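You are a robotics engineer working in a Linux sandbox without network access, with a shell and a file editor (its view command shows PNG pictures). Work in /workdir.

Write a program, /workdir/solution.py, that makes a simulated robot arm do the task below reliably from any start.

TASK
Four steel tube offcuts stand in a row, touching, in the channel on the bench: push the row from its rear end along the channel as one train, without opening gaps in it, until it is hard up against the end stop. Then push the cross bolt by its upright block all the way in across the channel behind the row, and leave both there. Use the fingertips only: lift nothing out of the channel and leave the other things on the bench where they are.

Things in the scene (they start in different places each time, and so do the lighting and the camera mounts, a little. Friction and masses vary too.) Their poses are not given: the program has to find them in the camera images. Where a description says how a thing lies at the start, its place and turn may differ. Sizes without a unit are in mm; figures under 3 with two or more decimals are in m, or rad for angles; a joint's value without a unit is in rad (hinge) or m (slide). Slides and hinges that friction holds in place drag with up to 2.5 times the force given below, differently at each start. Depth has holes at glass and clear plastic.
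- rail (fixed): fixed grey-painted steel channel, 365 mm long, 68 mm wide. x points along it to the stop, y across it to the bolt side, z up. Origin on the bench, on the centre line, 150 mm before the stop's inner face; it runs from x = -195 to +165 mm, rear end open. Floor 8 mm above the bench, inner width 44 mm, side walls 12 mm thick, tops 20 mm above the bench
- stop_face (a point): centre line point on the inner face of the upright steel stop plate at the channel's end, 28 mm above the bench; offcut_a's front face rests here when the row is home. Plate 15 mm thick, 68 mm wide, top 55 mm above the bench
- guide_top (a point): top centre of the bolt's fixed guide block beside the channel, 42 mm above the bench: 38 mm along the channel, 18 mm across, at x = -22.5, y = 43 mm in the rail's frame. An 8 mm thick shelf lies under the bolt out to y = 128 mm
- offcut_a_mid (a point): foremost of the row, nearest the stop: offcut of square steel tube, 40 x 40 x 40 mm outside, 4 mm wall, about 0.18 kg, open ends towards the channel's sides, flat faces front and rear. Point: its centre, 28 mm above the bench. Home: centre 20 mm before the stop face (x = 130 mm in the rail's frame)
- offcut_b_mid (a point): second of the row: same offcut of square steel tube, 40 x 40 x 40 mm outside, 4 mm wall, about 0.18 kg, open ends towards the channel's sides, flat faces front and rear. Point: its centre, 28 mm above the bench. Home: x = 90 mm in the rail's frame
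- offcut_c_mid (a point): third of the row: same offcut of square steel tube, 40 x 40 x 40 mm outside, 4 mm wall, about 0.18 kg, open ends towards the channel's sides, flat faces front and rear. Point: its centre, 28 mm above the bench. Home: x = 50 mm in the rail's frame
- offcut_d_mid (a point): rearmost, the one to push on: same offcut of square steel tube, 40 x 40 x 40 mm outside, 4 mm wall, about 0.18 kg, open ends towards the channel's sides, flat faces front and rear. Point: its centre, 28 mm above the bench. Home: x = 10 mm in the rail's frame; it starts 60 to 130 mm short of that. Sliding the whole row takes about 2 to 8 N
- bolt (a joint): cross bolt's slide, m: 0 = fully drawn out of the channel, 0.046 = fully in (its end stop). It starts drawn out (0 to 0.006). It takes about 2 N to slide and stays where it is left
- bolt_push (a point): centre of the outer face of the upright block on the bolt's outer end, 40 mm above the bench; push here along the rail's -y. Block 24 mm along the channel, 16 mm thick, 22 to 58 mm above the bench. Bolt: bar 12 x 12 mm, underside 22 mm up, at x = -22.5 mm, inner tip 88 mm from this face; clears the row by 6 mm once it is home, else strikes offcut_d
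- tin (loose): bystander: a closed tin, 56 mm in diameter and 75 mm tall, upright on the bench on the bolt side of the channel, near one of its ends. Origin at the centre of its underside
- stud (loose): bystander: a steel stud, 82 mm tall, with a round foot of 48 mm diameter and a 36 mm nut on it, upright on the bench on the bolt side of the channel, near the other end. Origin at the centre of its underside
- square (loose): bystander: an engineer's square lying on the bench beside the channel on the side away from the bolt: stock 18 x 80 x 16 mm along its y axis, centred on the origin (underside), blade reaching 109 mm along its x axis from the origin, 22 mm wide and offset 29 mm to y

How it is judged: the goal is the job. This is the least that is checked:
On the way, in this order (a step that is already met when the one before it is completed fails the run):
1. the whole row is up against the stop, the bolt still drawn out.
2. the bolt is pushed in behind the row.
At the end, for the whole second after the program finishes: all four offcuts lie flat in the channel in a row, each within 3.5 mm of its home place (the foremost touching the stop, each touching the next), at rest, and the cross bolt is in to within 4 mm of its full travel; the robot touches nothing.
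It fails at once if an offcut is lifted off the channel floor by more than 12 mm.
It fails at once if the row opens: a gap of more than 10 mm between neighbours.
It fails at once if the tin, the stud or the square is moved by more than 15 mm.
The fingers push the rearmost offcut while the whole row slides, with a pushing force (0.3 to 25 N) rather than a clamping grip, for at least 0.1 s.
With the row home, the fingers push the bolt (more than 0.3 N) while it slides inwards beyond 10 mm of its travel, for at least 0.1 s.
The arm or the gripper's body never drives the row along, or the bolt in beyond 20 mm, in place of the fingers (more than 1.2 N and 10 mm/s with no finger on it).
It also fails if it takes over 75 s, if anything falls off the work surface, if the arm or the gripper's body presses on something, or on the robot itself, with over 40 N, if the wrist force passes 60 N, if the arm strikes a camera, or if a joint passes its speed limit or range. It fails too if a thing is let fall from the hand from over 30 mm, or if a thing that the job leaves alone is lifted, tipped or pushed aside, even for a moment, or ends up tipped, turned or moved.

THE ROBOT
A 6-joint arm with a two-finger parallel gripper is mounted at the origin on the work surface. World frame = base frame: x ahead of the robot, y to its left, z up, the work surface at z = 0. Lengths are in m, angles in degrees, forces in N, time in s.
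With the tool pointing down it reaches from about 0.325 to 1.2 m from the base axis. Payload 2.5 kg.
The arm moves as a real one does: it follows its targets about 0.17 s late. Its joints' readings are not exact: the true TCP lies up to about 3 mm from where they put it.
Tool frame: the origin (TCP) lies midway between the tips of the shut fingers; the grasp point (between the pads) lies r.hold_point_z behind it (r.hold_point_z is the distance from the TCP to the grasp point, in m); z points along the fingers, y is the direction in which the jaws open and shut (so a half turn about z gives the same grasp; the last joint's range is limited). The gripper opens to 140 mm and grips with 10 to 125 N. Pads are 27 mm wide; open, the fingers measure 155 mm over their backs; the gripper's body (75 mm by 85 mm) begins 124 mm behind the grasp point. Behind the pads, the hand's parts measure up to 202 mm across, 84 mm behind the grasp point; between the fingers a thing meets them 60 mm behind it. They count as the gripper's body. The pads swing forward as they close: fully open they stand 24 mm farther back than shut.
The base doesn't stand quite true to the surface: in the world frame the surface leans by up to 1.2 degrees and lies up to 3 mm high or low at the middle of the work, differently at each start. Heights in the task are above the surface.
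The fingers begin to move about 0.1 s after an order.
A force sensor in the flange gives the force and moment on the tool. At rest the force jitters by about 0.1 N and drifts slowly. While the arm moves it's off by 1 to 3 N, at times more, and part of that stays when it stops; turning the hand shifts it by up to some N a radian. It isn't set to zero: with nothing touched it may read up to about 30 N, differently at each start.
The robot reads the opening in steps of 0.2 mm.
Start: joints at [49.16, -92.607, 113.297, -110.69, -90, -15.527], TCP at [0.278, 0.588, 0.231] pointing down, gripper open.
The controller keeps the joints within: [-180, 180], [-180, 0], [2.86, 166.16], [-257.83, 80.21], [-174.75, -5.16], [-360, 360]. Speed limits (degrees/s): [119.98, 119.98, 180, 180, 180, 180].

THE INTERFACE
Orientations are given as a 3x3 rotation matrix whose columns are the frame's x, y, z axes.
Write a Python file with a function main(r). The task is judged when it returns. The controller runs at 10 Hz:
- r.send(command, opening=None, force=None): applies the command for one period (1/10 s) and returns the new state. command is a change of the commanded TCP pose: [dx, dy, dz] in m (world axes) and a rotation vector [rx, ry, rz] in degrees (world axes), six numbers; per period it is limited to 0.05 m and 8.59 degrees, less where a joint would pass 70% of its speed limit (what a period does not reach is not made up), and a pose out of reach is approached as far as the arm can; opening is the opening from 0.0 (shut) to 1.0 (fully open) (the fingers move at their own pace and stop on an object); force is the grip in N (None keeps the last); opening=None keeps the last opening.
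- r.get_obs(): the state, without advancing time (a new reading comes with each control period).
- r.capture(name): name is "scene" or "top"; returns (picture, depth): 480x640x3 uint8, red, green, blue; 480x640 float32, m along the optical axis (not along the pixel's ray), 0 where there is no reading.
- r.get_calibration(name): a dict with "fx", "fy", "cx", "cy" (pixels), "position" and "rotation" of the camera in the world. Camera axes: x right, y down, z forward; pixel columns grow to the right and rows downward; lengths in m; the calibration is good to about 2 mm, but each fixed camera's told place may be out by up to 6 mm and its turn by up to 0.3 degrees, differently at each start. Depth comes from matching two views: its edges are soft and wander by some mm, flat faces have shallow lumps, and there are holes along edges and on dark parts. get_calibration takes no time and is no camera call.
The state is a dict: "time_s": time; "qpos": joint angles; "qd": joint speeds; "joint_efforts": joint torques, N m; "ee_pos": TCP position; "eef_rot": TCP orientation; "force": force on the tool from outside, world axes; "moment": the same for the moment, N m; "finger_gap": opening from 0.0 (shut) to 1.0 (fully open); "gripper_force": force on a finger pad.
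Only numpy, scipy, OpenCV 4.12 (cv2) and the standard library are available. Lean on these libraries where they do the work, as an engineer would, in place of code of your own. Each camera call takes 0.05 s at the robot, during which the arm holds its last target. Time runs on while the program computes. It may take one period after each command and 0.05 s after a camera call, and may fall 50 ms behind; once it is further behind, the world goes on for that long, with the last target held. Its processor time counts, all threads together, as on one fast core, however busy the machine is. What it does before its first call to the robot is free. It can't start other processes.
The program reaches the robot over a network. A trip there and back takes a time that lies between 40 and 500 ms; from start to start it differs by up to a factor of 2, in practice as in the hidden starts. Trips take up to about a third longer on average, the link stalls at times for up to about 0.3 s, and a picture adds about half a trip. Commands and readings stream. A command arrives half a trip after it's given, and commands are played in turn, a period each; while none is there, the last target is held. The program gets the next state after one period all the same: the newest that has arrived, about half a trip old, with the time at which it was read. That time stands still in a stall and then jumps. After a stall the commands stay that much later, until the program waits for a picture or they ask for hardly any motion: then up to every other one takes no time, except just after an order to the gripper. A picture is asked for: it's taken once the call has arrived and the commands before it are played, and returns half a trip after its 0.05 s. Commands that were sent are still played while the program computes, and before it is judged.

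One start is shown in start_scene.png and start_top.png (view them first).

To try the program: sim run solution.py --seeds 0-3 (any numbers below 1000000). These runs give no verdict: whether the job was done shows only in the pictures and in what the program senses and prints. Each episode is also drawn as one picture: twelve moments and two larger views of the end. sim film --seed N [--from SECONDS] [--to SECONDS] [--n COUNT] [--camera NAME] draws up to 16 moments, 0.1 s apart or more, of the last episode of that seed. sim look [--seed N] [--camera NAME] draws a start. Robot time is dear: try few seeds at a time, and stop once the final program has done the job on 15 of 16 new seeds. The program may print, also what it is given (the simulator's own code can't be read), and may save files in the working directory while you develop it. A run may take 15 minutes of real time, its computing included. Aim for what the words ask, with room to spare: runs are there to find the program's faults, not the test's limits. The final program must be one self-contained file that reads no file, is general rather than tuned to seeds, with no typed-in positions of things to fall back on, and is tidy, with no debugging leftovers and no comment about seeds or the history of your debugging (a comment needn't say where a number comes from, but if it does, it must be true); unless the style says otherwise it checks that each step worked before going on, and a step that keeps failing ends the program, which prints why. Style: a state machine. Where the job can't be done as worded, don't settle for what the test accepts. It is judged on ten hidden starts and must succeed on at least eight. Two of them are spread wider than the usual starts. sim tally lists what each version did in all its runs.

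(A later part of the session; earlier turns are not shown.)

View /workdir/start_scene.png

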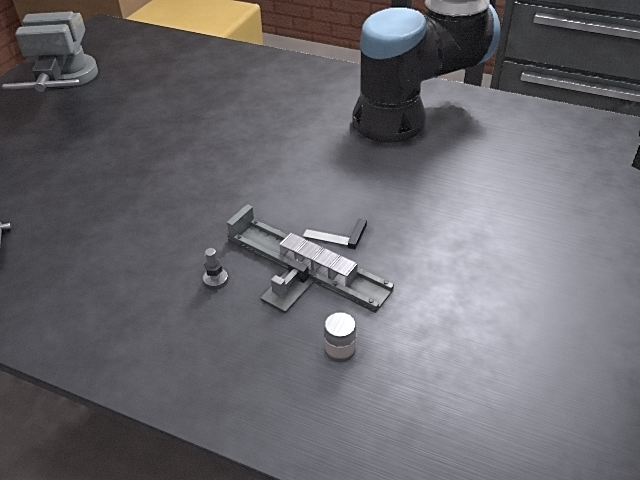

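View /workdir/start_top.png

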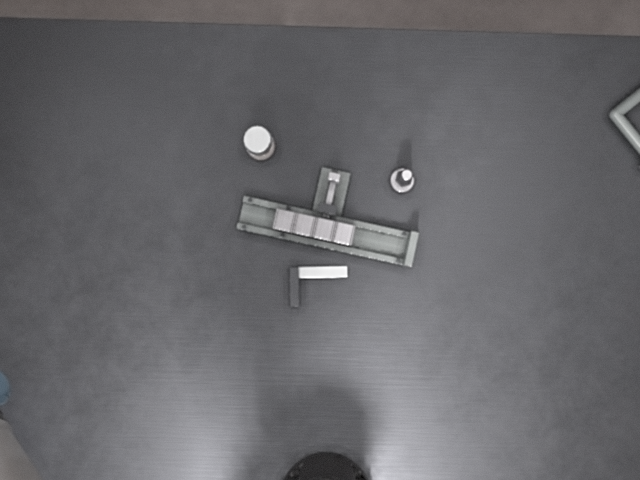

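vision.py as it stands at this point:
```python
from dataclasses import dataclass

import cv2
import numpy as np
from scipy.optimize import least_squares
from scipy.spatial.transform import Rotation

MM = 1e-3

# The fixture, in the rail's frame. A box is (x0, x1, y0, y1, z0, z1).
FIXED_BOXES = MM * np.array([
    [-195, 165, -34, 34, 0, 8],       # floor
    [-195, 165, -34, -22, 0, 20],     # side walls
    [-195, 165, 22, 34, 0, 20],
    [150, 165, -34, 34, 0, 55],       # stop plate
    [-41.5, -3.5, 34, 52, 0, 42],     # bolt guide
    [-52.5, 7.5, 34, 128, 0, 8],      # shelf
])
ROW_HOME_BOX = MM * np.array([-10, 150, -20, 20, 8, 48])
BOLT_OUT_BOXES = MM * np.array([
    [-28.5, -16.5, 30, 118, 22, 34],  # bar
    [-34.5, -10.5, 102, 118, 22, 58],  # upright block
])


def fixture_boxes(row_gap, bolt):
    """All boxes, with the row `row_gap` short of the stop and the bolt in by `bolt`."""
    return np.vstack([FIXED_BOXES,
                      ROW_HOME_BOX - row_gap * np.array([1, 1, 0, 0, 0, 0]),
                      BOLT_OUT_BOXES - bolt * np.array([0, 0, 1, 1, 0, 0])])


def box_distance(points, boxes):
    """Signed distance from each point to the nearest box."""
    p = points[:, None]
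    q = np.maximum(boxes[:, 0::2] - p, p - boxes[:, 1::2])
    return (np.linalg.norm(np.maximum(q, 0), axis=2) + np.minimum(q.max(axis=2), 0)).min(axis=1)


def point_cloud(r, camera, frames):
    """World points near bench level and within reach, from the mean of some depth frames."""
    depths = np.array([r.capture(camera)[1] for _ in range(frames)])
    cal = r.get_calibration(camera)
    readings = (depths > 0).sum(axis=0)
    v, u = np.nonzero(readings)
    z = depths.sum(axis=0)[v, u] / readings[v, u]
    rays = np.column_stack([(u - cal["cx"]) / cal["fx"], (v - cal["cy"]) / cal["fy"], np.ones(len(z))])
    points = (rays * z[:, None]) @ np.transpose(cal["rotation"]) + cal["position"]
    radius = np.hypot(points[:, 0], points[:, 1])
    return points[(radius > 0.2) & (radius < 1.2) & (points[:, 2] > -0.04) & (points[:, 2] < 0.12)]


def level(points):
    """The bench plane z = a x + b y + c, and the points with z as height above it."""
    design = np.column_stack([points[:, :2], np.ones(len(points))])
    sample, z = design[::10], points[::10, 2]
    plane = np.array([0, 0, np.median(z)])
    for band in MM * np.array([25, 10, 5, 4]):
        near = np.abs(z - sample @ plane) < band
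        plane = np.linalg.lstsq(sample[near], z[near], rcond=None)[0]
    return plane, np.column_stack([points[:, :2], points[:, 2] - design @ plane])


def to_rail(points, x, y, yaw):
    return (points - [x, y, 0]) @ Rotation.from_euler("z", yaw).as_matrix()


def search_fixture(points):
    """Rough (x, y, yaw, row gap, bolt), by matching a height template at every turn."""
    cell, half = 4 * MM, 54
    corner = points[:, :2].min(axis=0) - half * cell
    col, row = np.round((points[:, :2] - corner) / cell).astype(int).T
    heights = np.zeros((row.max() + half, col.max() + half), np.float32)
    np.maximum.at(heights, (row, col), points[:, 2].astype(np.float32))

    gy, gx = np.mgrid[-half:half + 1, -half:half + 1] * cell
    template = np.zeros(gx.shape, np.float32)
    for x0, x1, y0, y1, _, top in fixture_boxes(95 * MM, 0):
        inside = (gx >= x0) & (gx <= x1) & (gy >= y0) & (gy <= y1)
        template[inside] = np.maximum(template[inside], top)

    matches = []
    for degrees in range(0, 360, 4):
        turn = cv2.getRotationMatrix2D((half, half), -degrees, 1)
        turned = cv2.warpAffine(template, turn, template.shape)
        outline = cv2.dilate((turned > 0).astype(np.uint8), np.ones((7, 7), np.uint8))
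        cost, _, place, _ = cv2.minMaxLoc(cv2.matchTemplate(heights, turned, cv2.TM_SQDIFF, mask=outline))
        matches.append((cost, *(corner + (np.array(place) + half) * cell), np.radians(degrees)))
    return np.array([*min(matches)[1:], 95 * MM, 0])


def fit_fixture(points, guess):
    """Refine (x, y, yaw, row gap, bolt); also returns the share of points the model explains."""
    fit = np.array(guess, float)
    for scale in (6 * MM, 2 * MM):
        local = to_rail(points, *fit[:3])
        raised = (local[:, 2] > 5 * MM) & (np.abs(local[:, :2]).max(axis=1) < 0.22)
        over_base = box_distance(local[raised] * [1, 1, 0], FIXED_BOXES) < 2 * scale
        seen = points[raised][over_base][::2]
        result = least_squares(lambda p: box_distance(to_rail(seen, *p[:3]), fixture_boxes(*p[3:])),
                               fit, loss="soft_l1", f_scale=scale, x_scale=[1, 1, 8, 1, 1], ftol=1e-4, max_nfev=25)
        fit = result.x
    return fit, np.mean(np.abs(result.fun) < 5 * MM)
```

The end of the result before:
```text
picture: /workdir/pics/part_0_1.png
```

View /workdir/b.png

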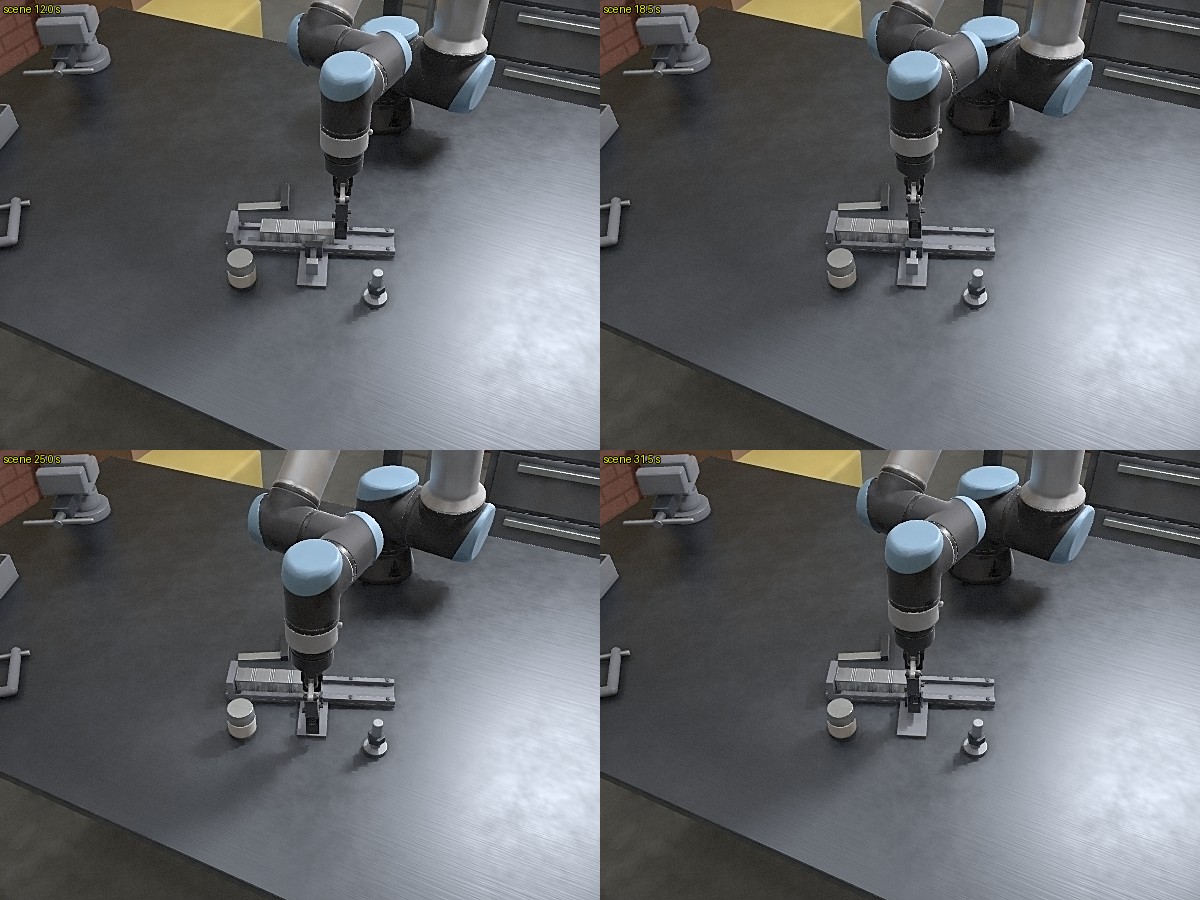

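```bash
cd /workdir; python3 - <<'E'
v=open('vision.py').read()
v=v.replace("from dataclasses import dataclass\n",'''"""Push a row of offcuts up to its end stop, then push the cross bolt in behind it.

A box model of the fixture is fitted to the depth of both cameras. A state machine then
takes the shut fingertips through the same cycle for the row and for the bolt:

    SURVEY -> APPROACH -> TOUCH -> SLIDE -> SEAT -> WITHDRAW -> INSPECT -> DONE
                 ^------------- next push, or a retry --------------'
"""
from dataclasses import dataclass
from enum import Enum, auto
''')
v=v.replace('''

def fixture_boxes''','''BOLT_TRAVEL = 46 * MM
MID_ROW_GAP = 95 * MM         # middle of the range in which the row starts

# Vision
MIN_EXPLAINED = 0.8           # share of the fixture's points that must lie on the model
CAMERA_AGREEMENT = 25 * MM
SEEN_HOME = 5 * MM            # travel left that is within the camera's error

# Motion (m, s, degrees)
PERIOD = 0.1
TRAVEL_SPEED, TURN_SPEED = 0.25, 45
DESCENT_SPEED = 0.07
TOUCH_SPEED = 10 * MM
SLIDE_SPEED = 30 * MM
SEAT_SPEED = 1.3 * MM         # the stops are stiff and the readings come late
BRAKING = 40 * MM             # per s^2, at the end of the slide
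SEAT_LEAD = 1.4 * MM          # the target's lead over the arm, which bounds the force
SEAT_WINDOW = 6 * MM          # the stop is felt for this far either side of where it is due
STANDOFF = 18 * MM
BACK_OFF = 12 * MM
CLEAR_HEIGHT = 130 * MM       # above the tin and the stud
VIEW_HEIGHT = 200 * MM        # the scene camera sees the fixture under the hand
LEAN = 6                      # the tips lead, so that only they touch

# Forces (N)
GRIP = 60
PAD_TOUCH = 0.2
WRIST_TOUCH = 3.5
STOP_RISE = 4                 # over the sliding force
OBSTRUCTION = 16

MAX_FAILURES = 3              # per step
LAST_START = 58               # s; a push begun later could overrun the time allowed


class StepFailed(Exception):
    """A step's check did not pass."""


# ---------------------------------------------------------------- vision

def fixture_boxes''',1)
v=v.replace("fixture_boxes(95 * MM, 0)","fixture_boxes(MID_ROW_GAP, 0)")
v=v.replace("return np.array([*min(matches)[1:], 95 * MM, 0])","return min(matches)[1:]")
v=v.replace('"""Rough (x, y, yaw, row gap, bolt), by','"""The rail\'s rough (x, y, yaw), by')
v=v[:v.index("def fit_fixture")]
v+='''def fixture_points(points, pose, margin):
    """Every other point that stands on the fixture's footprint, widened by `margin`."""
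    local = to_rail(points, *pose)
    raised = (local[:, 2] > 5 * MM) & (np.abs(local[:, :2]).max(axis=1) < 0.22)
    inside = box_distance(local[raised] * [1, 1, 0], FIXED_BOXES) < margin
    if inside.sum() < 1000:
        raise StepFailed("too little of the fixture is in view")
    return points[raised][inside][::2]


def scan_sliders(local):
    """Rough (row gap, bolt) from points in the rail's frame, trying each over its whole range."""
    def misfit(row_gap, bolt):
        return np.minimum(np.abs(box_distance(local, fixture_boxes(row_gap, bolt))), 10 * MM).sum()

    row_gap = min(MM * np.arange(0, 160, 10), key=lambda gap: misfit(gap, 0))
    return row_gap, min(np.linspace(0, BOLT_TRAVEL, 10), key=lambda bolt: misfit(row_gap, bolt))


def fit_fixture(points, pose):
    """Fit (x, y, yaw, row gap, bolt), starting from a rough (x, y, yaw)."""
    fit = np.array([*pose, *scan_sliders(to_rail(fixture_points(points, pose, 12 * MM), *pose))])
    for scale in (6 * MM, 2 * MM):
        seen = fixture_points(points, fit[:3], 2 * scale)
        result = least_squares(lambda p: box_distance(to_rail(seen, *p[:3]), fixture_boxes(*p[3:])), fit,
                               loss="soft_l1", f_scale=scale, x_scale=[1, 1, 8, 1, 1], ftol=1e-4, max_nfev=25)
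        fit = result.x
    explained = np.mean(np.abs(result.fun) < 5 * MM)
    if explained < MIN_EXPLAINED:
        raise StepFailed(f"the fixture's model explains only {explained:.0%} of the depth points")
    return fit


def rail_frame(x, y, yaw, plane):
    """The rail's origin and axes in the world, standing on the bench plane."""
    up = np.array([-plane[0], -plane[1], 1])
    tilt = Rotation.from_rotvec(np.cross([0, 0, 1], up))
    # The bench is known to lie nearer to z = 0 than the cameras can tell, so they get a minor say.
    height = 0.3 * plane @ [x, y, 1]
    return np.array([x, y, height]), (tilt * Rotation.from_euler("z", yaw)).as_matrix()


# ---------------------------------------------------------------- motion

class Arm:
    """Keeps track of the commanded pose, which the readings trail."""

    def __init__(self, r):
        self.r = r
        self.state = r.send(np.zeros(6), opening=0.0, force=GRIP)
        self.force_zero = self.state["force"]
        self.adopt_measured_pose()

    @property
    def position(self):
        return self.state["ee_pos"]

    @property
    def force(self):
        return self.state["force"] - self.force_zero

    def adopt_measured_pose(self):
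        self.target = np.array(self.position)
        self.rotation = Rotation.from_matrix(self.state["eef_rot"])

    def step(self, shift=(0, 0, 0), turn=(0, 0, 0)):
        self.target = self.target + shift
        self.rotation = Rotation.from_rotvec(turn, degrees=True) * self.rotation
        self.state = self.r.send(np.r_[shift, turn])

    def tare(self):
        readings = []
        for _ in range(3):
            self.step()
            readings.append(self.state["force"])
        self.force_zero = np.mean(readings, axis=0)

    def glide(self, position, rotation, speed, guarded=False):
        """Command a smooth straight move at a mean speed, without waiting for the arm."""
        shift = position - self.target
        turn = (rotation * self.rotation.inv()).as_rotvec(degrees=True)
        duration = max(np.linalg.norm(shift) / speed, np.linalg.norm(turn) / TURN_SPEED, 0.5)
        phase = np.linspace(0, np.pi, int(np.ceil(duration / PERIOD)) + 1)
        for share in np.diff(-np.cos(phase) / 2):
            self.step(share * shift, share * turn)
            if guarded and np.linalg.norm(self.force) > OBSTRUCTION:
                raise StepFailed("the hand met something on its way")

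    def move(self, position, rotation, speed, guarded=False):
        """Glide to a pose and wait until the arm is there, making up once for any shortfall."""
        for _ in range(2):
            self.glide(position, rotation, speed, guarded)
            for _ in range(20):
                self.step()
                if np.linalg.norm(self.position - position) < 0.4 * MM:
                    return
            self.adopt_measured_pose()
        raise StepFailed("the arm did not reach its target")


# ---------------------------------------------------------------- the job

@dataclass
class Push:
    """One thing to push home. Vectors are in the rail's frame."""
    name: str
    direction: np.ndarray
    home_face: np.ndarray      # where the fingertips meet it once it is home
    tip_reach: float           # from the TCP to the leading side of the shut fingertips
    remaining: float = np.nan  # travel left, as last seen
    stop_at: float = np.inf    # the TCP's progress at which it was felt to go no further


class State(Enum):
    SURVEY = auto()
    APPROACH = auto()
    TOUCH = auto()
    SLIDE = auto()
    SEAT = auto()
    WITHDRAW = auto()
    INSPECT = auto()
    DONE = auto()
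    FAILED = auto()


class Job:
    """The state machine: each handler returns the next state or raises StepFailed."""

    def __init__(self, r):
        self.r = r
        self.arm = Arm(r)
        self.row = Push("row", np.array([1, 0, 0]), MM * np.array([-10, 0, 24]), 13.5 * MM)
        self.bolt = Push("bolt", np.array([0, -1, 0]), MM * np.array([-22.5, 72, 38]), 7.5 * MM)
        self.push = self.row
        self.origin = self.axes = None  # the rail's frame in the world
        self.scene_pose = None          # the rail's (x, y, yaw) as the scene camera sees it
        self.stop_due = None            # the progress at which the stop is expected
        self.seated = False
        self.failures = 0

    def run(self):
        # state: (its handler, the state that follows if it fails)
        table = {
            State.SURVEY: (self.survey, State.SURVEY),
            State.APPROACH: (self.approach, State.WITHDRAW),
            State.TOUCH: (self.touch, State.WITHDRAW),
            State.SLIDE: (self.slide, State.WITHDRAW),
            State.SEAT: (self.seat, State.WITHDRAW),
            State.WITHDRAW: (self.withdraw, State.FAILED),
            State.INSPECT: (self.inspect, State.APPROACH),
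        }
        state = State.SURVEY
        while state in table:
            handler, recovery = table[state]
            try:
                state = handler()
            except StepFailed as reason:
                print(f"{state.name} failed ({self.push.name}): {reason}")
                self.failures += 1
                # The hand is always withdrawn before giving up.
                give_up = self.failures >= MAX_FAILURES and recovery is not State.WITHDRAW
                state = State.FAILED if give_up else recovery
        print("Done: the row is home and bolted." if state is State.DONE else "Gave up: the job is not done.")

    @property
    def heading(self):
        return self.axes @ self.push.direction

    @property
    def resistance(self):
        return -self.arm.force @ self.heading

    def point_at(self, progress):
        """The TCP's place on the line of the push; progress 0 is home as the cameras place it."""
        return self.origin + self.axes @ self.push.home_face + (progress - self.push.tip_reach) * self.heading

    def progress(self, point):
        return (point - self.point_at(0)) @ self.heading

    def above(self, point, height):
        up = self.axes[:, 2]
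        return point + (height - (point - self.origin) @ up) * up

    def hand_rotation(self):
        """Jaws across the channel, by the smaller turn, with the tips leaning into the push."""
        options = [Rotation.from_matrix(self.axes * signs) for signs in ([-1, 1, -1], [1, -1, -1])]
        upright = min(options, key=lambda option: (option * self.arm.rotation.inv()).magnitude())
        return Rotation.from_rotvec(LEAN * np.cross(self.heading, self.axes[:, 2]), degrees=True) * upright

    def note_travel(self, fit):
        self.row.remaining = fit[3]
        self.bolt.remaining = BOLT_TRAVEL - max(fit[4], 0)

    def survey(self):
        """Find the fixture with both cameras, whose mounting errors partly average out."""
        top_plane, top_points = level(point_cloud(self.r, "top", 2))
        scene_plane, scene_points = level(point_cloud(self.r, "scene", 2))
        top = fit_fixture(top_points, search_fixture(top_points))
        scene = fit_fixture(scene_points, top[:3])
        if np.abs(top - scene)[[0, 1, 3, 4]].max() > CAMERA_AGREEMENT:
            raise StepFailed("the cameras disagree about the fixture")
        fit = (top + scene) / 2
        self.origin, self.axes = rail_frame(*fit[:3], (top_plane + scene_plane) / 2)
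        self.scene_pose = scene[:3]
        self.note_travel(fit)
        self.failures = 0
        return State.APPROACH

    def approach(self):
        """Lower the shut fingers a little behind the face to push."""
        if self.arm.state["time_s"] > LAST_START:
            print(f"No time is left to push the {self.push.name}.")
            return State.FAILED
        self.seated = False
        start, rotation = self.point_at(-self.push.remaining - STANDOFF), self.hand_rotation()
        self.arm.move(self.above(start, CLEAR_HEIGHT), rotation, TRAVEL_SPEED)
        if self.arm.state["finger_gap"] > 0.03:
            raise StepFailed("the fingers are not shut")
        self.arm.tare()
        self.arm.move(start, rotation, DESCENT_SPEED, guarded=True)
        if self.arm.state["gripper_force"] > PAD_TOUCH:
            raise StepFailed("the fingers came down on something")
        self.arm.tare()
        return State.TOUCH

    def touch(self):
        """Feel for the face, which tells where the stop is due whatever the cameras' offset."""
        while (last_free := self.progress(self.arm.position)) < STANDOFF - self.push.remaining:
            near_stop = self.progress(self.arm.target) > self.push.stop_at - SEAT_WINDOW
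            self.arm.step((SEAT_SPEED if near_stop else TOUCH_SPEED) * PERIOD * self.heading)
            if self.arm.state["gripper_force"] > PAD_TOUCH or self.resistance > WRIST_TOUCH:
                self.stop_due = min(last_free + self.push.remaining, self.push.stop_at)
                return State.SLIDE
        raise StepFailed("the fingers found nothing to push")

    def slide(self):
        """Push steadily, braking gently to end just short of the stop."""
        while (left := self.stop_due - SEAT_WINDOW - self.progress(self.arm.target)) > 0.1 * MM:
            speed = min(SLIDE_SPEED, np.sqrt(2 * BRAKING * left))
            self.arm.step(min(speed * PERIOD, left) * self.heading)
            if self.resistance > OBSTRUCTION:
                self.push.stop_at = self.progress(self.arm.position)
                raise StepFailed("it jammed on the way")
        return State.SEAT

    def seat(self):
        """Creep on until the force rises well above what sliding takes."""
        forces = [self.resistance]
        for _ in range(int(3 * SEAT_WINDOW / (SEAT_SPEED * PERIOD))):
            lead = (self.arm.target - self.arm.position) @ self.heading
            self.arm.step(np.clip(SEAT_LEAD - lead, 0, SEAT_SPEED * PERIOD) * self.heading)
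            if self.resistance > min(np.median(forces) + STOP_RISE, OBSTRUCTION):
                self.push.stop_at = self.progress(self.arm.position)
                if self.push.stop_at < self.stop_due - SEAT_WINDOW:
                    raise StepFailed("it jammed short of its stop")
                self.seated = True
                return State.WITHDRAW
            forces.append(self.resistance)
        raise StepFailed("its stop was not felt")

    def withdraw(self):
        """Back off, rise, and wait where the scene camera sees the whole fixture."""
        arm = self.arm
        arm.glide(arm.position - BACK_OFF * self.heading, arm.rotation, SLIDE_SPEED)
        arm.glide(self.above(arm.target, CLEAR_HEIGHT), arm.rotation, TRAVEL_SPEED / 2)
        arm.move(self.above(self.origin, VIEW_HEIGHT), arm.rotation, TRAVEL_SPEED / 2)
        return State.INSPECT if self.failures < MAX_FAILURES else State.FAILED

    def inspect(self):
        """A push counts only if its stop was felt and the camera then sees it home."""
        _, points = level(point_cloud(self.r, "scene", 2))
        self.note_travel(fit_fixture(points, self.scene_pose))
        if not self.seated:
            return State.APPROACH
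        if self.push.remaining > SEEN_HOME:
            raise StepFailed(f"it is seen {self.push.remaining / MM:.1f} mm short of home")
        print(f"{self.push.name}: stop felt {(self.push.stop_at - self.stop_due) / MM:+.1f} mm from where due; "
              f"travel seen left: row {self.row.remaining / MM:.1f} mm, bolt {self.bolt.remaining / MM:.1f} mm")
        if self.push is self.row:
            self.push, self.failures = self.bolt, 0
            return State.APPROACH
        if self.row.remaining > SEEN_HOME:
            print("The row is seen off its stop, and the bolt now bars the way to it.")
            return State.FAILED
        return State.DONE


def main(r):
    Job(r).run()
'''
open('solution.py','w').write(v)
E
sim run solution.py --seeds 2-5
```

```text
seed 2: ran (43.94 s, 1.48 s of it while the program computed)
  peaks (forces smoothed over 0.04 s; joint_speed as a share of its limit): {'wrist_N': 11.53, 'joint_speed': 0.33}
  printed:
    row: stop felt +2.0 mm from where due; travel seen left: row -0.1 mm, bolt 42.0 mm
    bolt: stop felt -0.6 mm from where due; travel seen left: row -0.3 mm, bolt 0.6 mm
    Done: the row is home and bolted.
seed 3: ran (44.73 s, 1.57 s of it while the program computed)
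  peaks (forces smoothed over 0.04 s; joint_speed as a share of its limit): {'wrist_N': 13.02, 'joint_speed': 0.34}
  printed:
    row: stop felt -0.8 mm from where due; travel seen left: row 4.1 mm, bolt 39.1 mm
    bolt: stop felt +2.8 mm from where due; travel seen left: row 3.5 mm, bolt -0.0 mm
    Done: the row is home and bolted.
seed 4: ran (41.77 s, 1.62 s of it while the program computed)
  peaks (forces smoothed over 0.04 s; joint_speed as a share of its limit): {'wrist_N': 14.29, 'joint_speed': 0.33}
  printed:
    row: stop felt -0.7 mm from where due; travel seen left: row 2.5 mm, bolt 42.8 mm
    bolt: stop felt +0.8 mm from where due; travel seen left: row 1.4 mm, bolt -0.7 mm
    Done: the row is home and bolted.
seed 5: ran (45.99 s, 2.28 s of it while the program computed)
  peaks (forces smoothed over 0.04 s; joint_speed as a share of its limit): {'wrist_N': 15.45, 'joint_speed': 0.3}
  printed:
    row: stop felt -0.1 mm from where due; travel seen left: row 1.6 mm, bolt 43.8 mm
    bolt: stop felt +0.2 mm from where due; travel seen left: row 1.3 mm, bolt -0.4 mm
    Done: the row is home and bolted.
seed 2 drawn, picture: /workdir/pics/film_13_2.png
seed 3 drawn, picture: /workdir/pics/film_13_3.png
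seed 4 drawn, picture: /workdir/pics/film_13_4.png
seed 5 drawn, picture: /workdir/pics/film_13_5.png
4 run
```

View /workdir/pics/film_13_3.png

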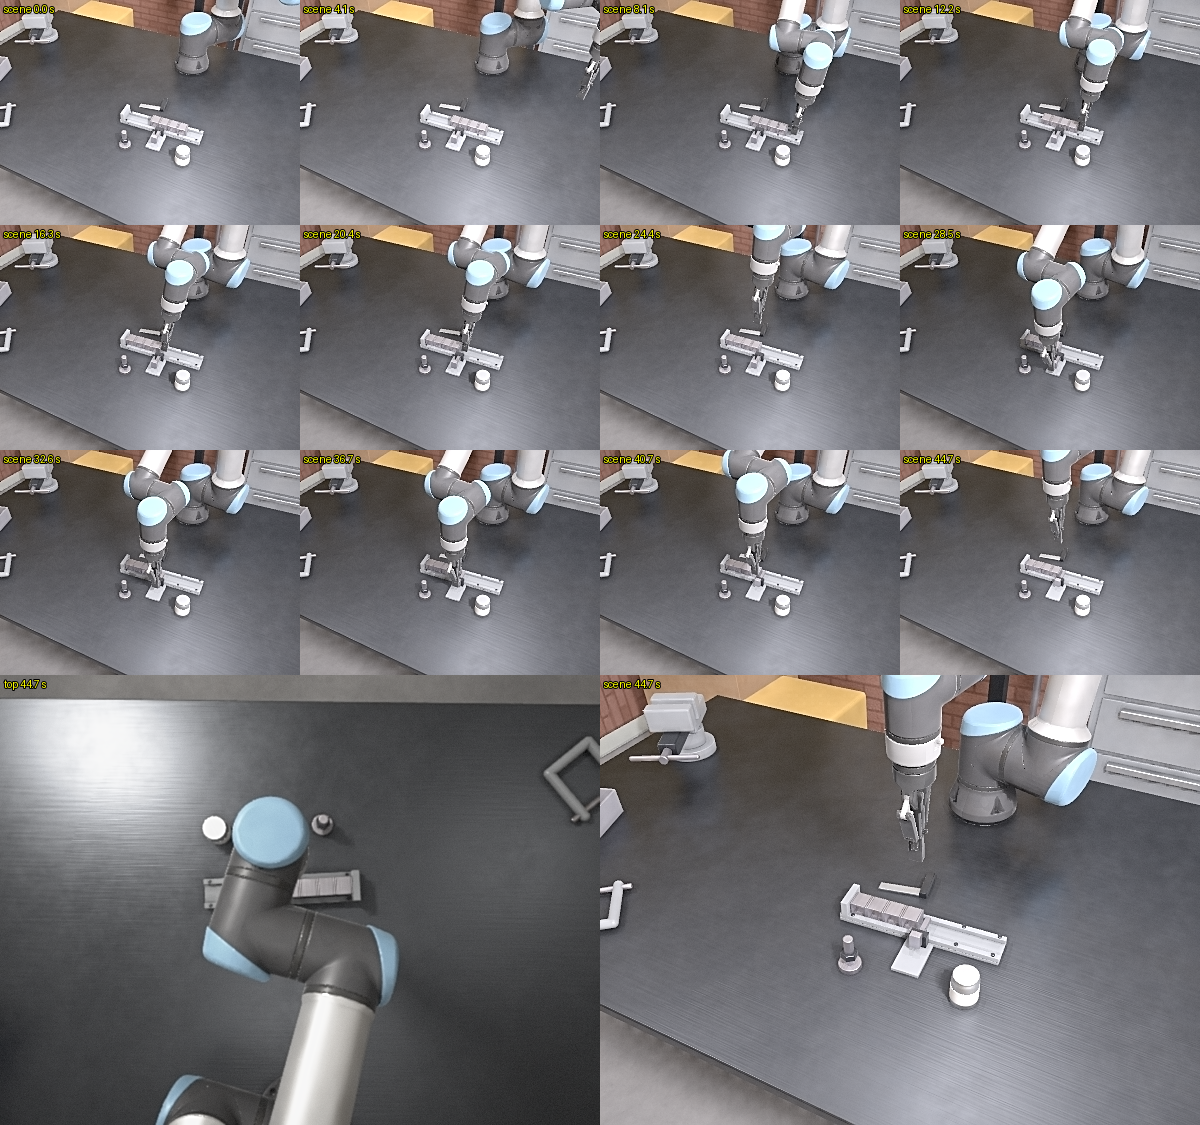

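```bash
cd /workdir; python3 - <<'E'
s=open('solution.py').read()
s=s.replace("SEEN_HOME = 5 * MM ","SEEN_HOME = 7 * MM ").replace("WRIST_TOUCH = 3.5","WRIST_TOUCH = 5")
s=s.replace("""        while (last_free := self.progress(self.arm.position)) < STANDOFF - self.push.remaining:
""","""        while self.progress(self.arm.target) < TOUCH_REACH - self.push.remaining:
            last_free = self.progress(self.arm.position)
""")
s=s.replace("BACK_OFF = 12","TOUCH_REACH = 24 * MM         # a face is felt for this far beyond where it was seen\nBACK_OFF = 12")
open('solution.py','w').write(s)
t=s[:s.index('def main')]+'''
class Faulty(Job):
    once=True
    def slide(self):
        if self.once:
            self.once=False; self.stop_due-=0.015; super().slide(); self.seated=True
            return State.WITHDRAW
        return super().slide()
def main(r):
    a=r.capture('top')[0]; s=r.get_obs(); j=Faulty(r); j.run()
    j.arm.move(s['ee_pos'],Rotation.from_matrix(s['eef_rot']),.25)
    b=r.capture('top')[0]; c=r.get_calibration('top')
    y,x=np.mgrid[200:-170:-.6,-220:200:.6]*MM
    P=(np.stack([x,y,x*0+.048],-1)@j.axes.T+j.origin-c['position'])@c['rotation']
    u=(P[...,0]/P[...,2]*c['fx']+c['cx']).astype('f4');v=(P[...,1]/P[...,2]*c['fy']+c['cy']).astype('f4')
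    np.save('data/chk%.4f.npy'%c['position'][0],np.hstack([cv2.remap(i,u,v,cv2.INTER_CUBIC) for i in(a,b)]))
'''
open('exp.py','w').write(t)
E
sim run exp.py --seeds 3-4; python3 -c "
import numpy as np,glob,cv2
cv2.imwrite('a.png',np.vstack([np.load(f) for f in sorted(glob.glob('data/chk*'))])[...,::-1])"
```

View /workdir/a.png

```text
seed 3: ran (56.4 s, 1.88 s of it while the program computed)
  peaks (forces smoothed over 0.04 s; joint_speed as a share of its limit): {'wrist_N': 12.3, 'joint_speed': 0.36}
  printed:
    INSPECT failed (row): it is seen 24.1 mm short of home
    row: stop felt -2.6 mm from where due; travel seen left: row 3.4 mm, bolt 40.9 mm
    bolt: stop felt -0.1 mm from where due; travel seen left: row 2.1 mm, bolt 0.4 mm
    Done: the row is home and bolted.
seed 4: ran (56.21 s, 2.12 s of it while the program computed)
  peaks (forces smoothed over 0.04 s; joint_speed as a share of its limit): {'wrist_N': 15.26, 'joint_speed': 0.4}
  printed:
    INSPECT failed (row): it is seen 22.8 mm short of home
    row: stop felt -0.3 mm from where due; travel seen left: row 2.1 mm, bolt 43.2 mm
    bolt: stop felt +0.4 mm from where due; travel seen left: row 1.2 mm, bolt -1.6 mm
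    Done: the row is home and bolted.
seed 3 drawn, picture: /workdir/pics/film_15_3.png
seed 4 drawn, picture: /workdir/pics/film_15_4.png
2 run
```

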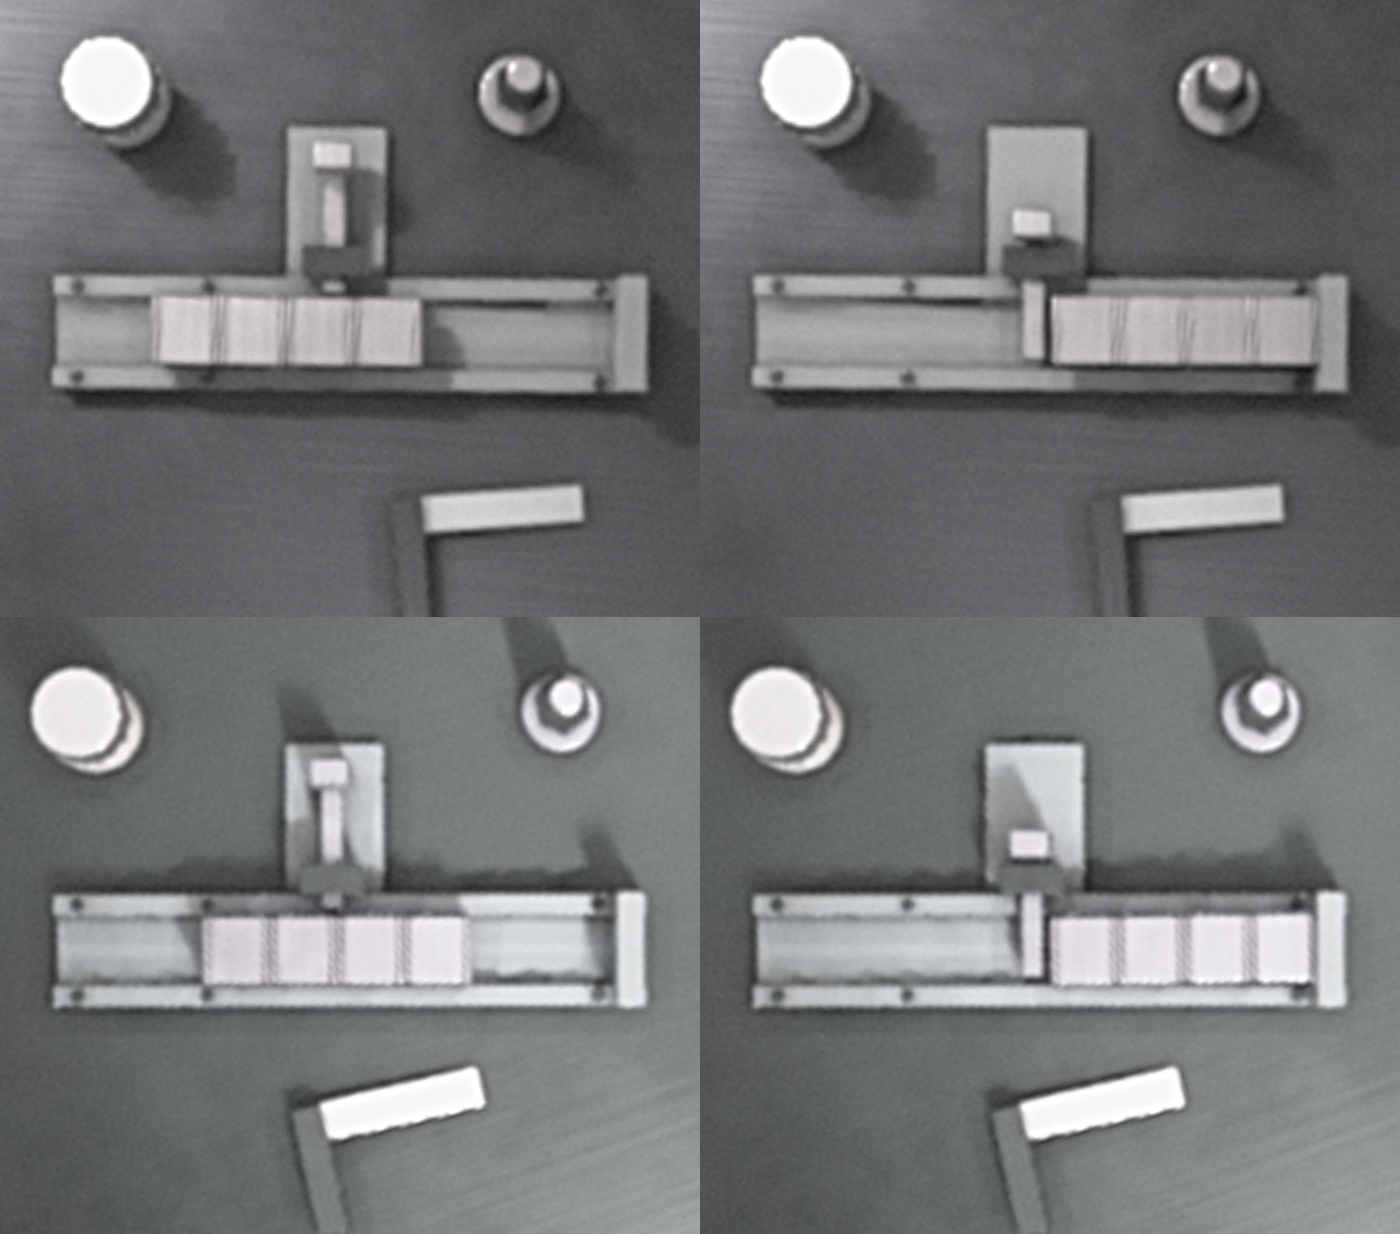

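```bash
cd /workdir; sim run solution.py --seeds 100-107
```

```text
seed 100: ran (44.18 s, 1.89 s of it while the program computed)
  peaks (forces smoothed over 0.04 s; joint_speed as a share of its limit): {'wrist_N': 14.74, 'joint_speed': 0.29}
  printed:
    row: stop felt +0.3 mm from where due; travel seen left: row 1.5 mm, bolt 40.7 mm
    bolt: stop felt +2.0 mm from where due; travel seen left: row 1.1 mm, bolt -0.3 mm
    Done: the row is home and bolted.
seed 101: ran (46.2 s, 1.95 s of it while the program computed)
  peaks (forces smoothed over 0.04 s; joint_speed as a share of its limit): {'wrist_N': 14.24, 'joint_speed': 0.33}
  printed:
    row: stop felt +1.8 mm from where due; travel seen left: row 3.4 mm, bolt 40.2 mm
    bolt: stop felt +2.2 mm from where due; travel seen left: row 2.8 mm, bolt 1.3 mm
    Done: the row is home and bolted.
seed 102: ran (44.29 s, 1.78 s of it while the program computed)
  peaks (forces smoothed over 0.04 s; joint_speed as a share of its limit): {'wrist_N': 14.95, 'joint_speed': 0.34}
  printed:
    row: stop felt +0.4 mm from where due; travel seen left: row 1.1 mm, bolt 45.7 mm
    bolt: stop felt +0.2 mm from where due; travel seen left: row 1.3 mm, bolt 0.7 mm
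    Done: the row is home and bolted.
seed 103: ran (47.09 s, 2.05 s of it while the program computed)
  peaks (forces smoothed over 0.04 s; joint_speed as a share of its limit): {'wrist_N': 16.45, 'joint_speed': 0.37}
  printed:
    row: stop felt +0.5 mm from where due; travel seen left: row 1.8 mm, bolt 43.4 mm
    bolt: stop felt +1.1 mm from where due; travel seen left: row 2.2 mm, bolt 2.4 mm
    Done: the row is home and bolted.
seed 104: ran (46.18 s, 1.44 s of it while the program computed)
  peaks (forces smoothed over 0.04 s; joint_speed as a share of its limit): {'wrist_N': 14.3, 'joint_speed': 0.38}
  printed:
    row: stop felt +1.4 mm from where due; travel seen left: row 1.0 mm, bolt 43.9 mm
    bolt: stop felt +1.0 mm from where due; travel seen left: row 3.3 mm, bolt 0.0 mm
    Done: the row is home and bolted.
seed 105: ran (44.29 s, 2.27 s of it while the program computed)
  peaks (forces smoothed over 0.04 s; joint_speed as a share of its limit): {'wrist_N': 12.46, 'joint_speed': 0.35}
  printed:
    row: stop felt +1.0 mm from where due; travel seen left: row 1.6 mm, bolt 42.7 mm
    bolt: stop felt +1.3 mm from where due; travel seen left: row 2.6 mm, bolt 2.1 mm
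    Done: the row is home and bolted.
seed 106: ran (42.68 s, 2.11 s of it while the program computed)
  peaks (forces smoothed over 0.04 s; joint_speed as a share of its limit): {'wrist_N': 13.74, 'joint_speed': 0.37}
  printed:
    row: stop felt -0.8 mm from where due; travel seen left: row 1.3 mm, bolt 44.6 mm
    bolt: stop felt +0.0 mm from where due; travel seen left: row 2.3 mm, bolt 0.8 mm
    Done: the row is home and bolted.
seed 107: ran (44.86 s, 1.69 s of it while the program computed)
  peaks (forces smoothed over 0.04 s; joint_speed as a share of its limit): {'wrist_N': 14.52, 'joint_speed': 0.39}
  printed:
    row: stop felt +2.2 mm from where due; travel seen left: row -2.0 mm, bolt 46.0 mm
    bolt: stop felt +0.2 mm from where due; travel seen left: row -3.6 mm, bolt 2.1 mm
    Done: the row is home and bolted.
seed 100 drawn, picture: /workdir/pics/film_23_100.png
seed 101 drawn, picture: /workdir/pics/film_23_101.png
seed 102 drawn, picture: /workdir/pics/film_23_102.png
seed 103 drawn, picture: /workdir/pics/film_23_103.png
seed 104 drawn, picture: /workdir/pics/film_23_104.png
seed 105 drawn, picture: /workdir/pics/film_23_105.png
seed 106 drawn, picture: /workdir/pics/film_23_106.png
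seed 107 drawn, picture: /workdir/pics/film_23_107.png
8 run
```

```bash
cd /workdir; sim run solution.py --seeds 108-115 | grep -v drawn; python3 -c "
import numpy as np,glob,cv2
I=[cv2.resize(cv2.imread(glob.glob('pics/film_*_%d.png'%s)[0])[810:1050,760:1080],None,fx=1.25,fy=1.25,interpolation=cv2.INTER_CUBIC) for s in range(100,116)]
cv2.imwrite('a.png',np.vstack([np.hstack(I[i:i+4]) for i in range(0,16,4)]))"; sim tally
```

View /workdir/a.png

```text
seed 108: ran (43.41 s, 1.79 s of it while the program computed)
  peaks (forces smoothed over 0.04 s; joint_speed as a share of its limit): {'wrist_N': 14.66, 'joint_speed': 0.38}
  printed:
    row: stop felt +0.9 mm from where due; travel seen left: row -1.7 mm, bolt 45.1 mm
    bolt: stop felt +1.4 mm from where due; travel seen left: row -3.4 mm, bolt -1.3 mm
    Done: the row is home and bolted.
seed 109: ran (42.76 s, 1.8 s of it while the program computed)
  peaks (forces smoothed over 0.04 s; joint_speed as a share of its limit): {'wrist_N': 14.01, 'joint_speed': 0.36}
  printed:
    row: stop felt -0.5 mm from where due; travel seen left: row -0.4 mm, bolt 44.5 mm
    bolt: stop felt +0.1 mm from where due; travel seen left: row 1.7 mm, bolt 2.4 mm
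    Done: the row is home and bolted.
seed 110: ran (43.65 s, 2.02 s of it while the program computed)
  peaks (forces smoothed over 0.04 s; joint_speed as a share of its limit): {'wrist_N': 16.85, 'joint_speed': 0.35}
  printed:
    row: stop felt +2.4 mm from where due; travel seen left: row 2.5 mm, bolt 43.0 mm
    bolt: stop felt -1.3 mm from where due; travel seen left: row 1.6 mm, bolt 1.7 mm
    Done: the row is home and bolted.
seed 111: ran (43.59 s, 1.83 s of it while the program computed)
  peaks (forces smoothed over 0.04 s; joint_speed as a share of its limit): {'wrist_N': 15.09, 'joint_speed': 0.35}
  printed:
    row: stop felt +1.5 mm from where due; travel seen left: row -2.0 mm, bolt 44.2 mm
    bolt: stop felt +1.2 mm from where due; travel seen left: row -0.5 mm, bolt 1.5 mm
    Done: the row is home and bolted.
seed 112: ran (46.9 s, 1.74 s of it while the program computed)
  peaks (forces smoothed over 0.04 s; joint_speed as a share of its limit): {'wrist_N': 12.61, 'joint_speed': 0.3}
  printed:
    row: stop felt +1.7 mm from where due; travel seen left: row 0.6 mm, bolt 45.2 mm
    bolt: stop felt +1.7 mm from where due; travel seen left: row 1.7 mm, bolt 0.5 mm
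    Done: the row is home and bolted.
seed 113: ran (43.84 s, 1.78 s of it while the program computed)
  peaks (forces smoothed over 0.04 s; joint_speed as a share of its limit): {'wrist_N': 14.59, 'joint_speed': 0.41}
  printed:
    row: stop felt +2.8 mm from where due; travel seen left: row 2.2 mm, bolt 43.7 mm
    bolt: stop felt -0.4 mm from where due; travel seen left: row 3.7 mm, bolt 0.7 mm
    Done: the row is home and bolted.
seed 114: ran (45.63 s, 2.04 s of it while the program computed)
  peaks (forces smoothed over 0.04 s; joint_speed as a share of its limit): {'wrist_N': 13.95, 'joint_speed': 0.4}
  printed:
    row: stop felt +1.2 mm from where due; travel seen left: row 0.3 mm, bolt 43.1 mm
    bolt: stop felt +2.1 mm from where due; travel seen left: row 1.4 mm, bolt 2.1 mm
    Done: the row is home and bolted.
seed 115: ran (45.89 s, 2.12 s of it while the program computed)
  peaks (forces smoothed over 0.04 s; joint_speed as a share of its limit): {'wrist_N': 12.03, 'joint_speed': 0.36}
  printed:
    row: stop felt +2.1 mm from where due; travel seen left: row 1.9 mm, bolt 42.9 mm
    bolt: stop felt -0.1 mm from where due; travel seen left: row 0.1 mm, bolt -0.8 mm
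    Done: the row is home and bolted.
8 run
version 1, grab.py: 8 runs, on seeds 0-7; peak wrist force 0 N, highest fall 0 mm, largest shift of a thing to be left alone 0 mm
version 2, exp.py: 1 runs, on seeds 1; peak wrist force 43 N, highest fall 0 mm, largest shift of a thing to be left alone 0 mm
version 3, solution.py: 4 runs, on seeds 2-5; peak wrist force 15 N, highest fall 0 mm, largest shift of a thing to be left alone 0 mm
version 4, exp.py: 2 runs, on seeds 3-4; peak wrist force 15 N, highest fall 0 mm, largest shift of a thing to be left alone 0 mm
version 5, solution.py as it stands: 16 runs, on seeds 100-115; peak wrist force 17 N, highest fall 0 mm, largest shift of a thing to be left alone 0 mm
```

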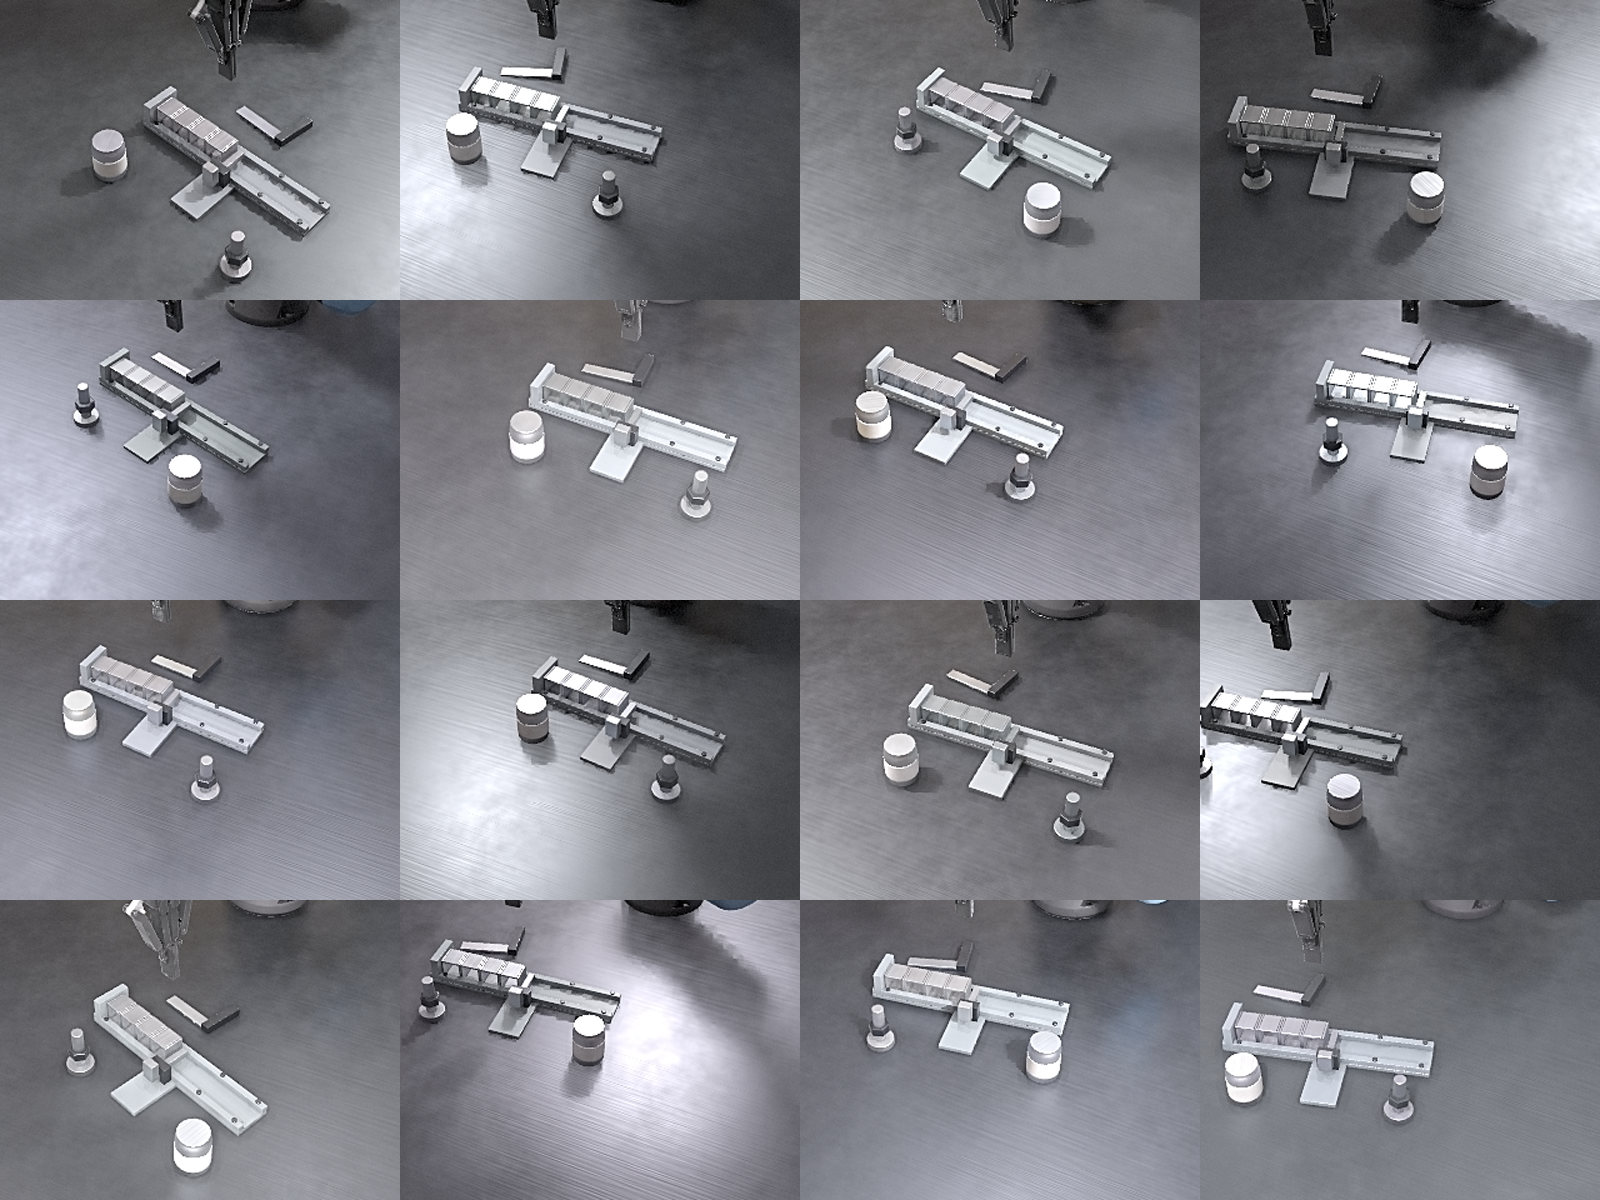

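```bash
cd /workdir; rm -rf grab.py exp.py viz.py vision.py test_v.py a.png b.png data __pycache__; ls; sed -n 1,75p solution.py
```

```text
pics
solution.py
start_scene.png
start_top.png
"""Push a row of offcuts up to its end stop, then push the cross bolt in behind it.

A box model of the fixture is fitted to the depth of both cameras. A state machine then
takes the shut fingertips through the same cycle for the row and for the bolt:

    SURVEY -> APPROACH -> TOUCH -> SLIDE -> SEAT -> WITHDRAW -> INSPECT -> DONE
                 ^------------- next push, or a retry --------------'
"""
from dataclasses import dataclass
from enum import Enum, auto

import cv2
import numpy as np
from scipy.optimize import least_squares
from scipy.spatial.transform import Rotation

MM = 1e-3

# The fixture, in the rail's frame. A box is (x0, x1, y0, y1, z0, z1).
FIXED_BOXES = MM * np.array([
    [-195, 165, -34, 34, 0, 8],       # floor
    [-195, 165, -34, -22, 0, 20],     # side walls
    [-195, 165, 22, 34, 0, 20],
    [150, 165, -34, 34, 0, 55],       # stop plate
    [-41.5, -3.5, 34, 52, 0, 42],     # bolt guide
    [-52.5, 7.5, 34, 128, 0, 8],      # shelf
])
ROW_HOME_BOX = MM * np.array([-10, 150, -20, 20, 8, 48])
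BOLT_OUT_BOXES = MM * np.array([
    [-28.5, -16.5, 30, 118, 22, 34],  # bar
    [-34.5, -10.5, 102, 118, 22, 58],  # upright block
])
BOLT_TRAVEL = 46 * MM
MID_ROW_GAP = 95 * MM         # middle of the range in which the row starts

# Vision
MIN_EXPLAINED = 0.8           # share of the fixture's points that must lie on the model
CAMERA_AGREEMENT = 25 * MM
SEEN_HOME = 7 * MM            # travel left that is within the camera's error

# Motion (m, s, degrees)
PERIOD = 0.1
TRAVEL_SPEED, TURN_SPEED = 0.25, 45
DESCENT_SPEED = 0.07
TOUCH_SPEED = 10 * MM
SLIDE_SPEED = 30 * MM
SEAT_SPEED = 1.3 * MM         # the stops are stiff and the readings come late
BRAKING = 40 * MM             # per s^2, at the end of the slide
SEAT_LEAD = 1.4 * MM          # the target's lead over the arm, which bounds the force
SEAT_WINDOW = 6 * MM          # the stop is felt for this far either side of where it is due
STANDOFF = 18 * MM
TOUCH_REACH = 24 * MM         # a face is felt for this far beyond where it was seen
BACK_OFF = 12 * MM
CLEAR_HEIGHT = 130 * MM       # above the tin and the stud
VIEW_HEIGHT = 200 * MM        # the scene camera sees the fixture under the hand
LEAN = 6                      # the tips lead, so that only they touch

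# Forces (N)
GRIP = 60
PAD_TOUCH = 0.2
WRIST_TOUCH = 5
STOP_RISE = 4                 # over the sliding force
OBSTRUCTION = 16

MAX_FAILURES = 3              # per step
LAST_START = 58               # s; a push begun later could overrun the time allowed


class StepFailed(Exception):
    """A step's check did not pass."""


# ---------------------------------------------------------------- vision

def fixture_boxes(row_gap, bolt):
```

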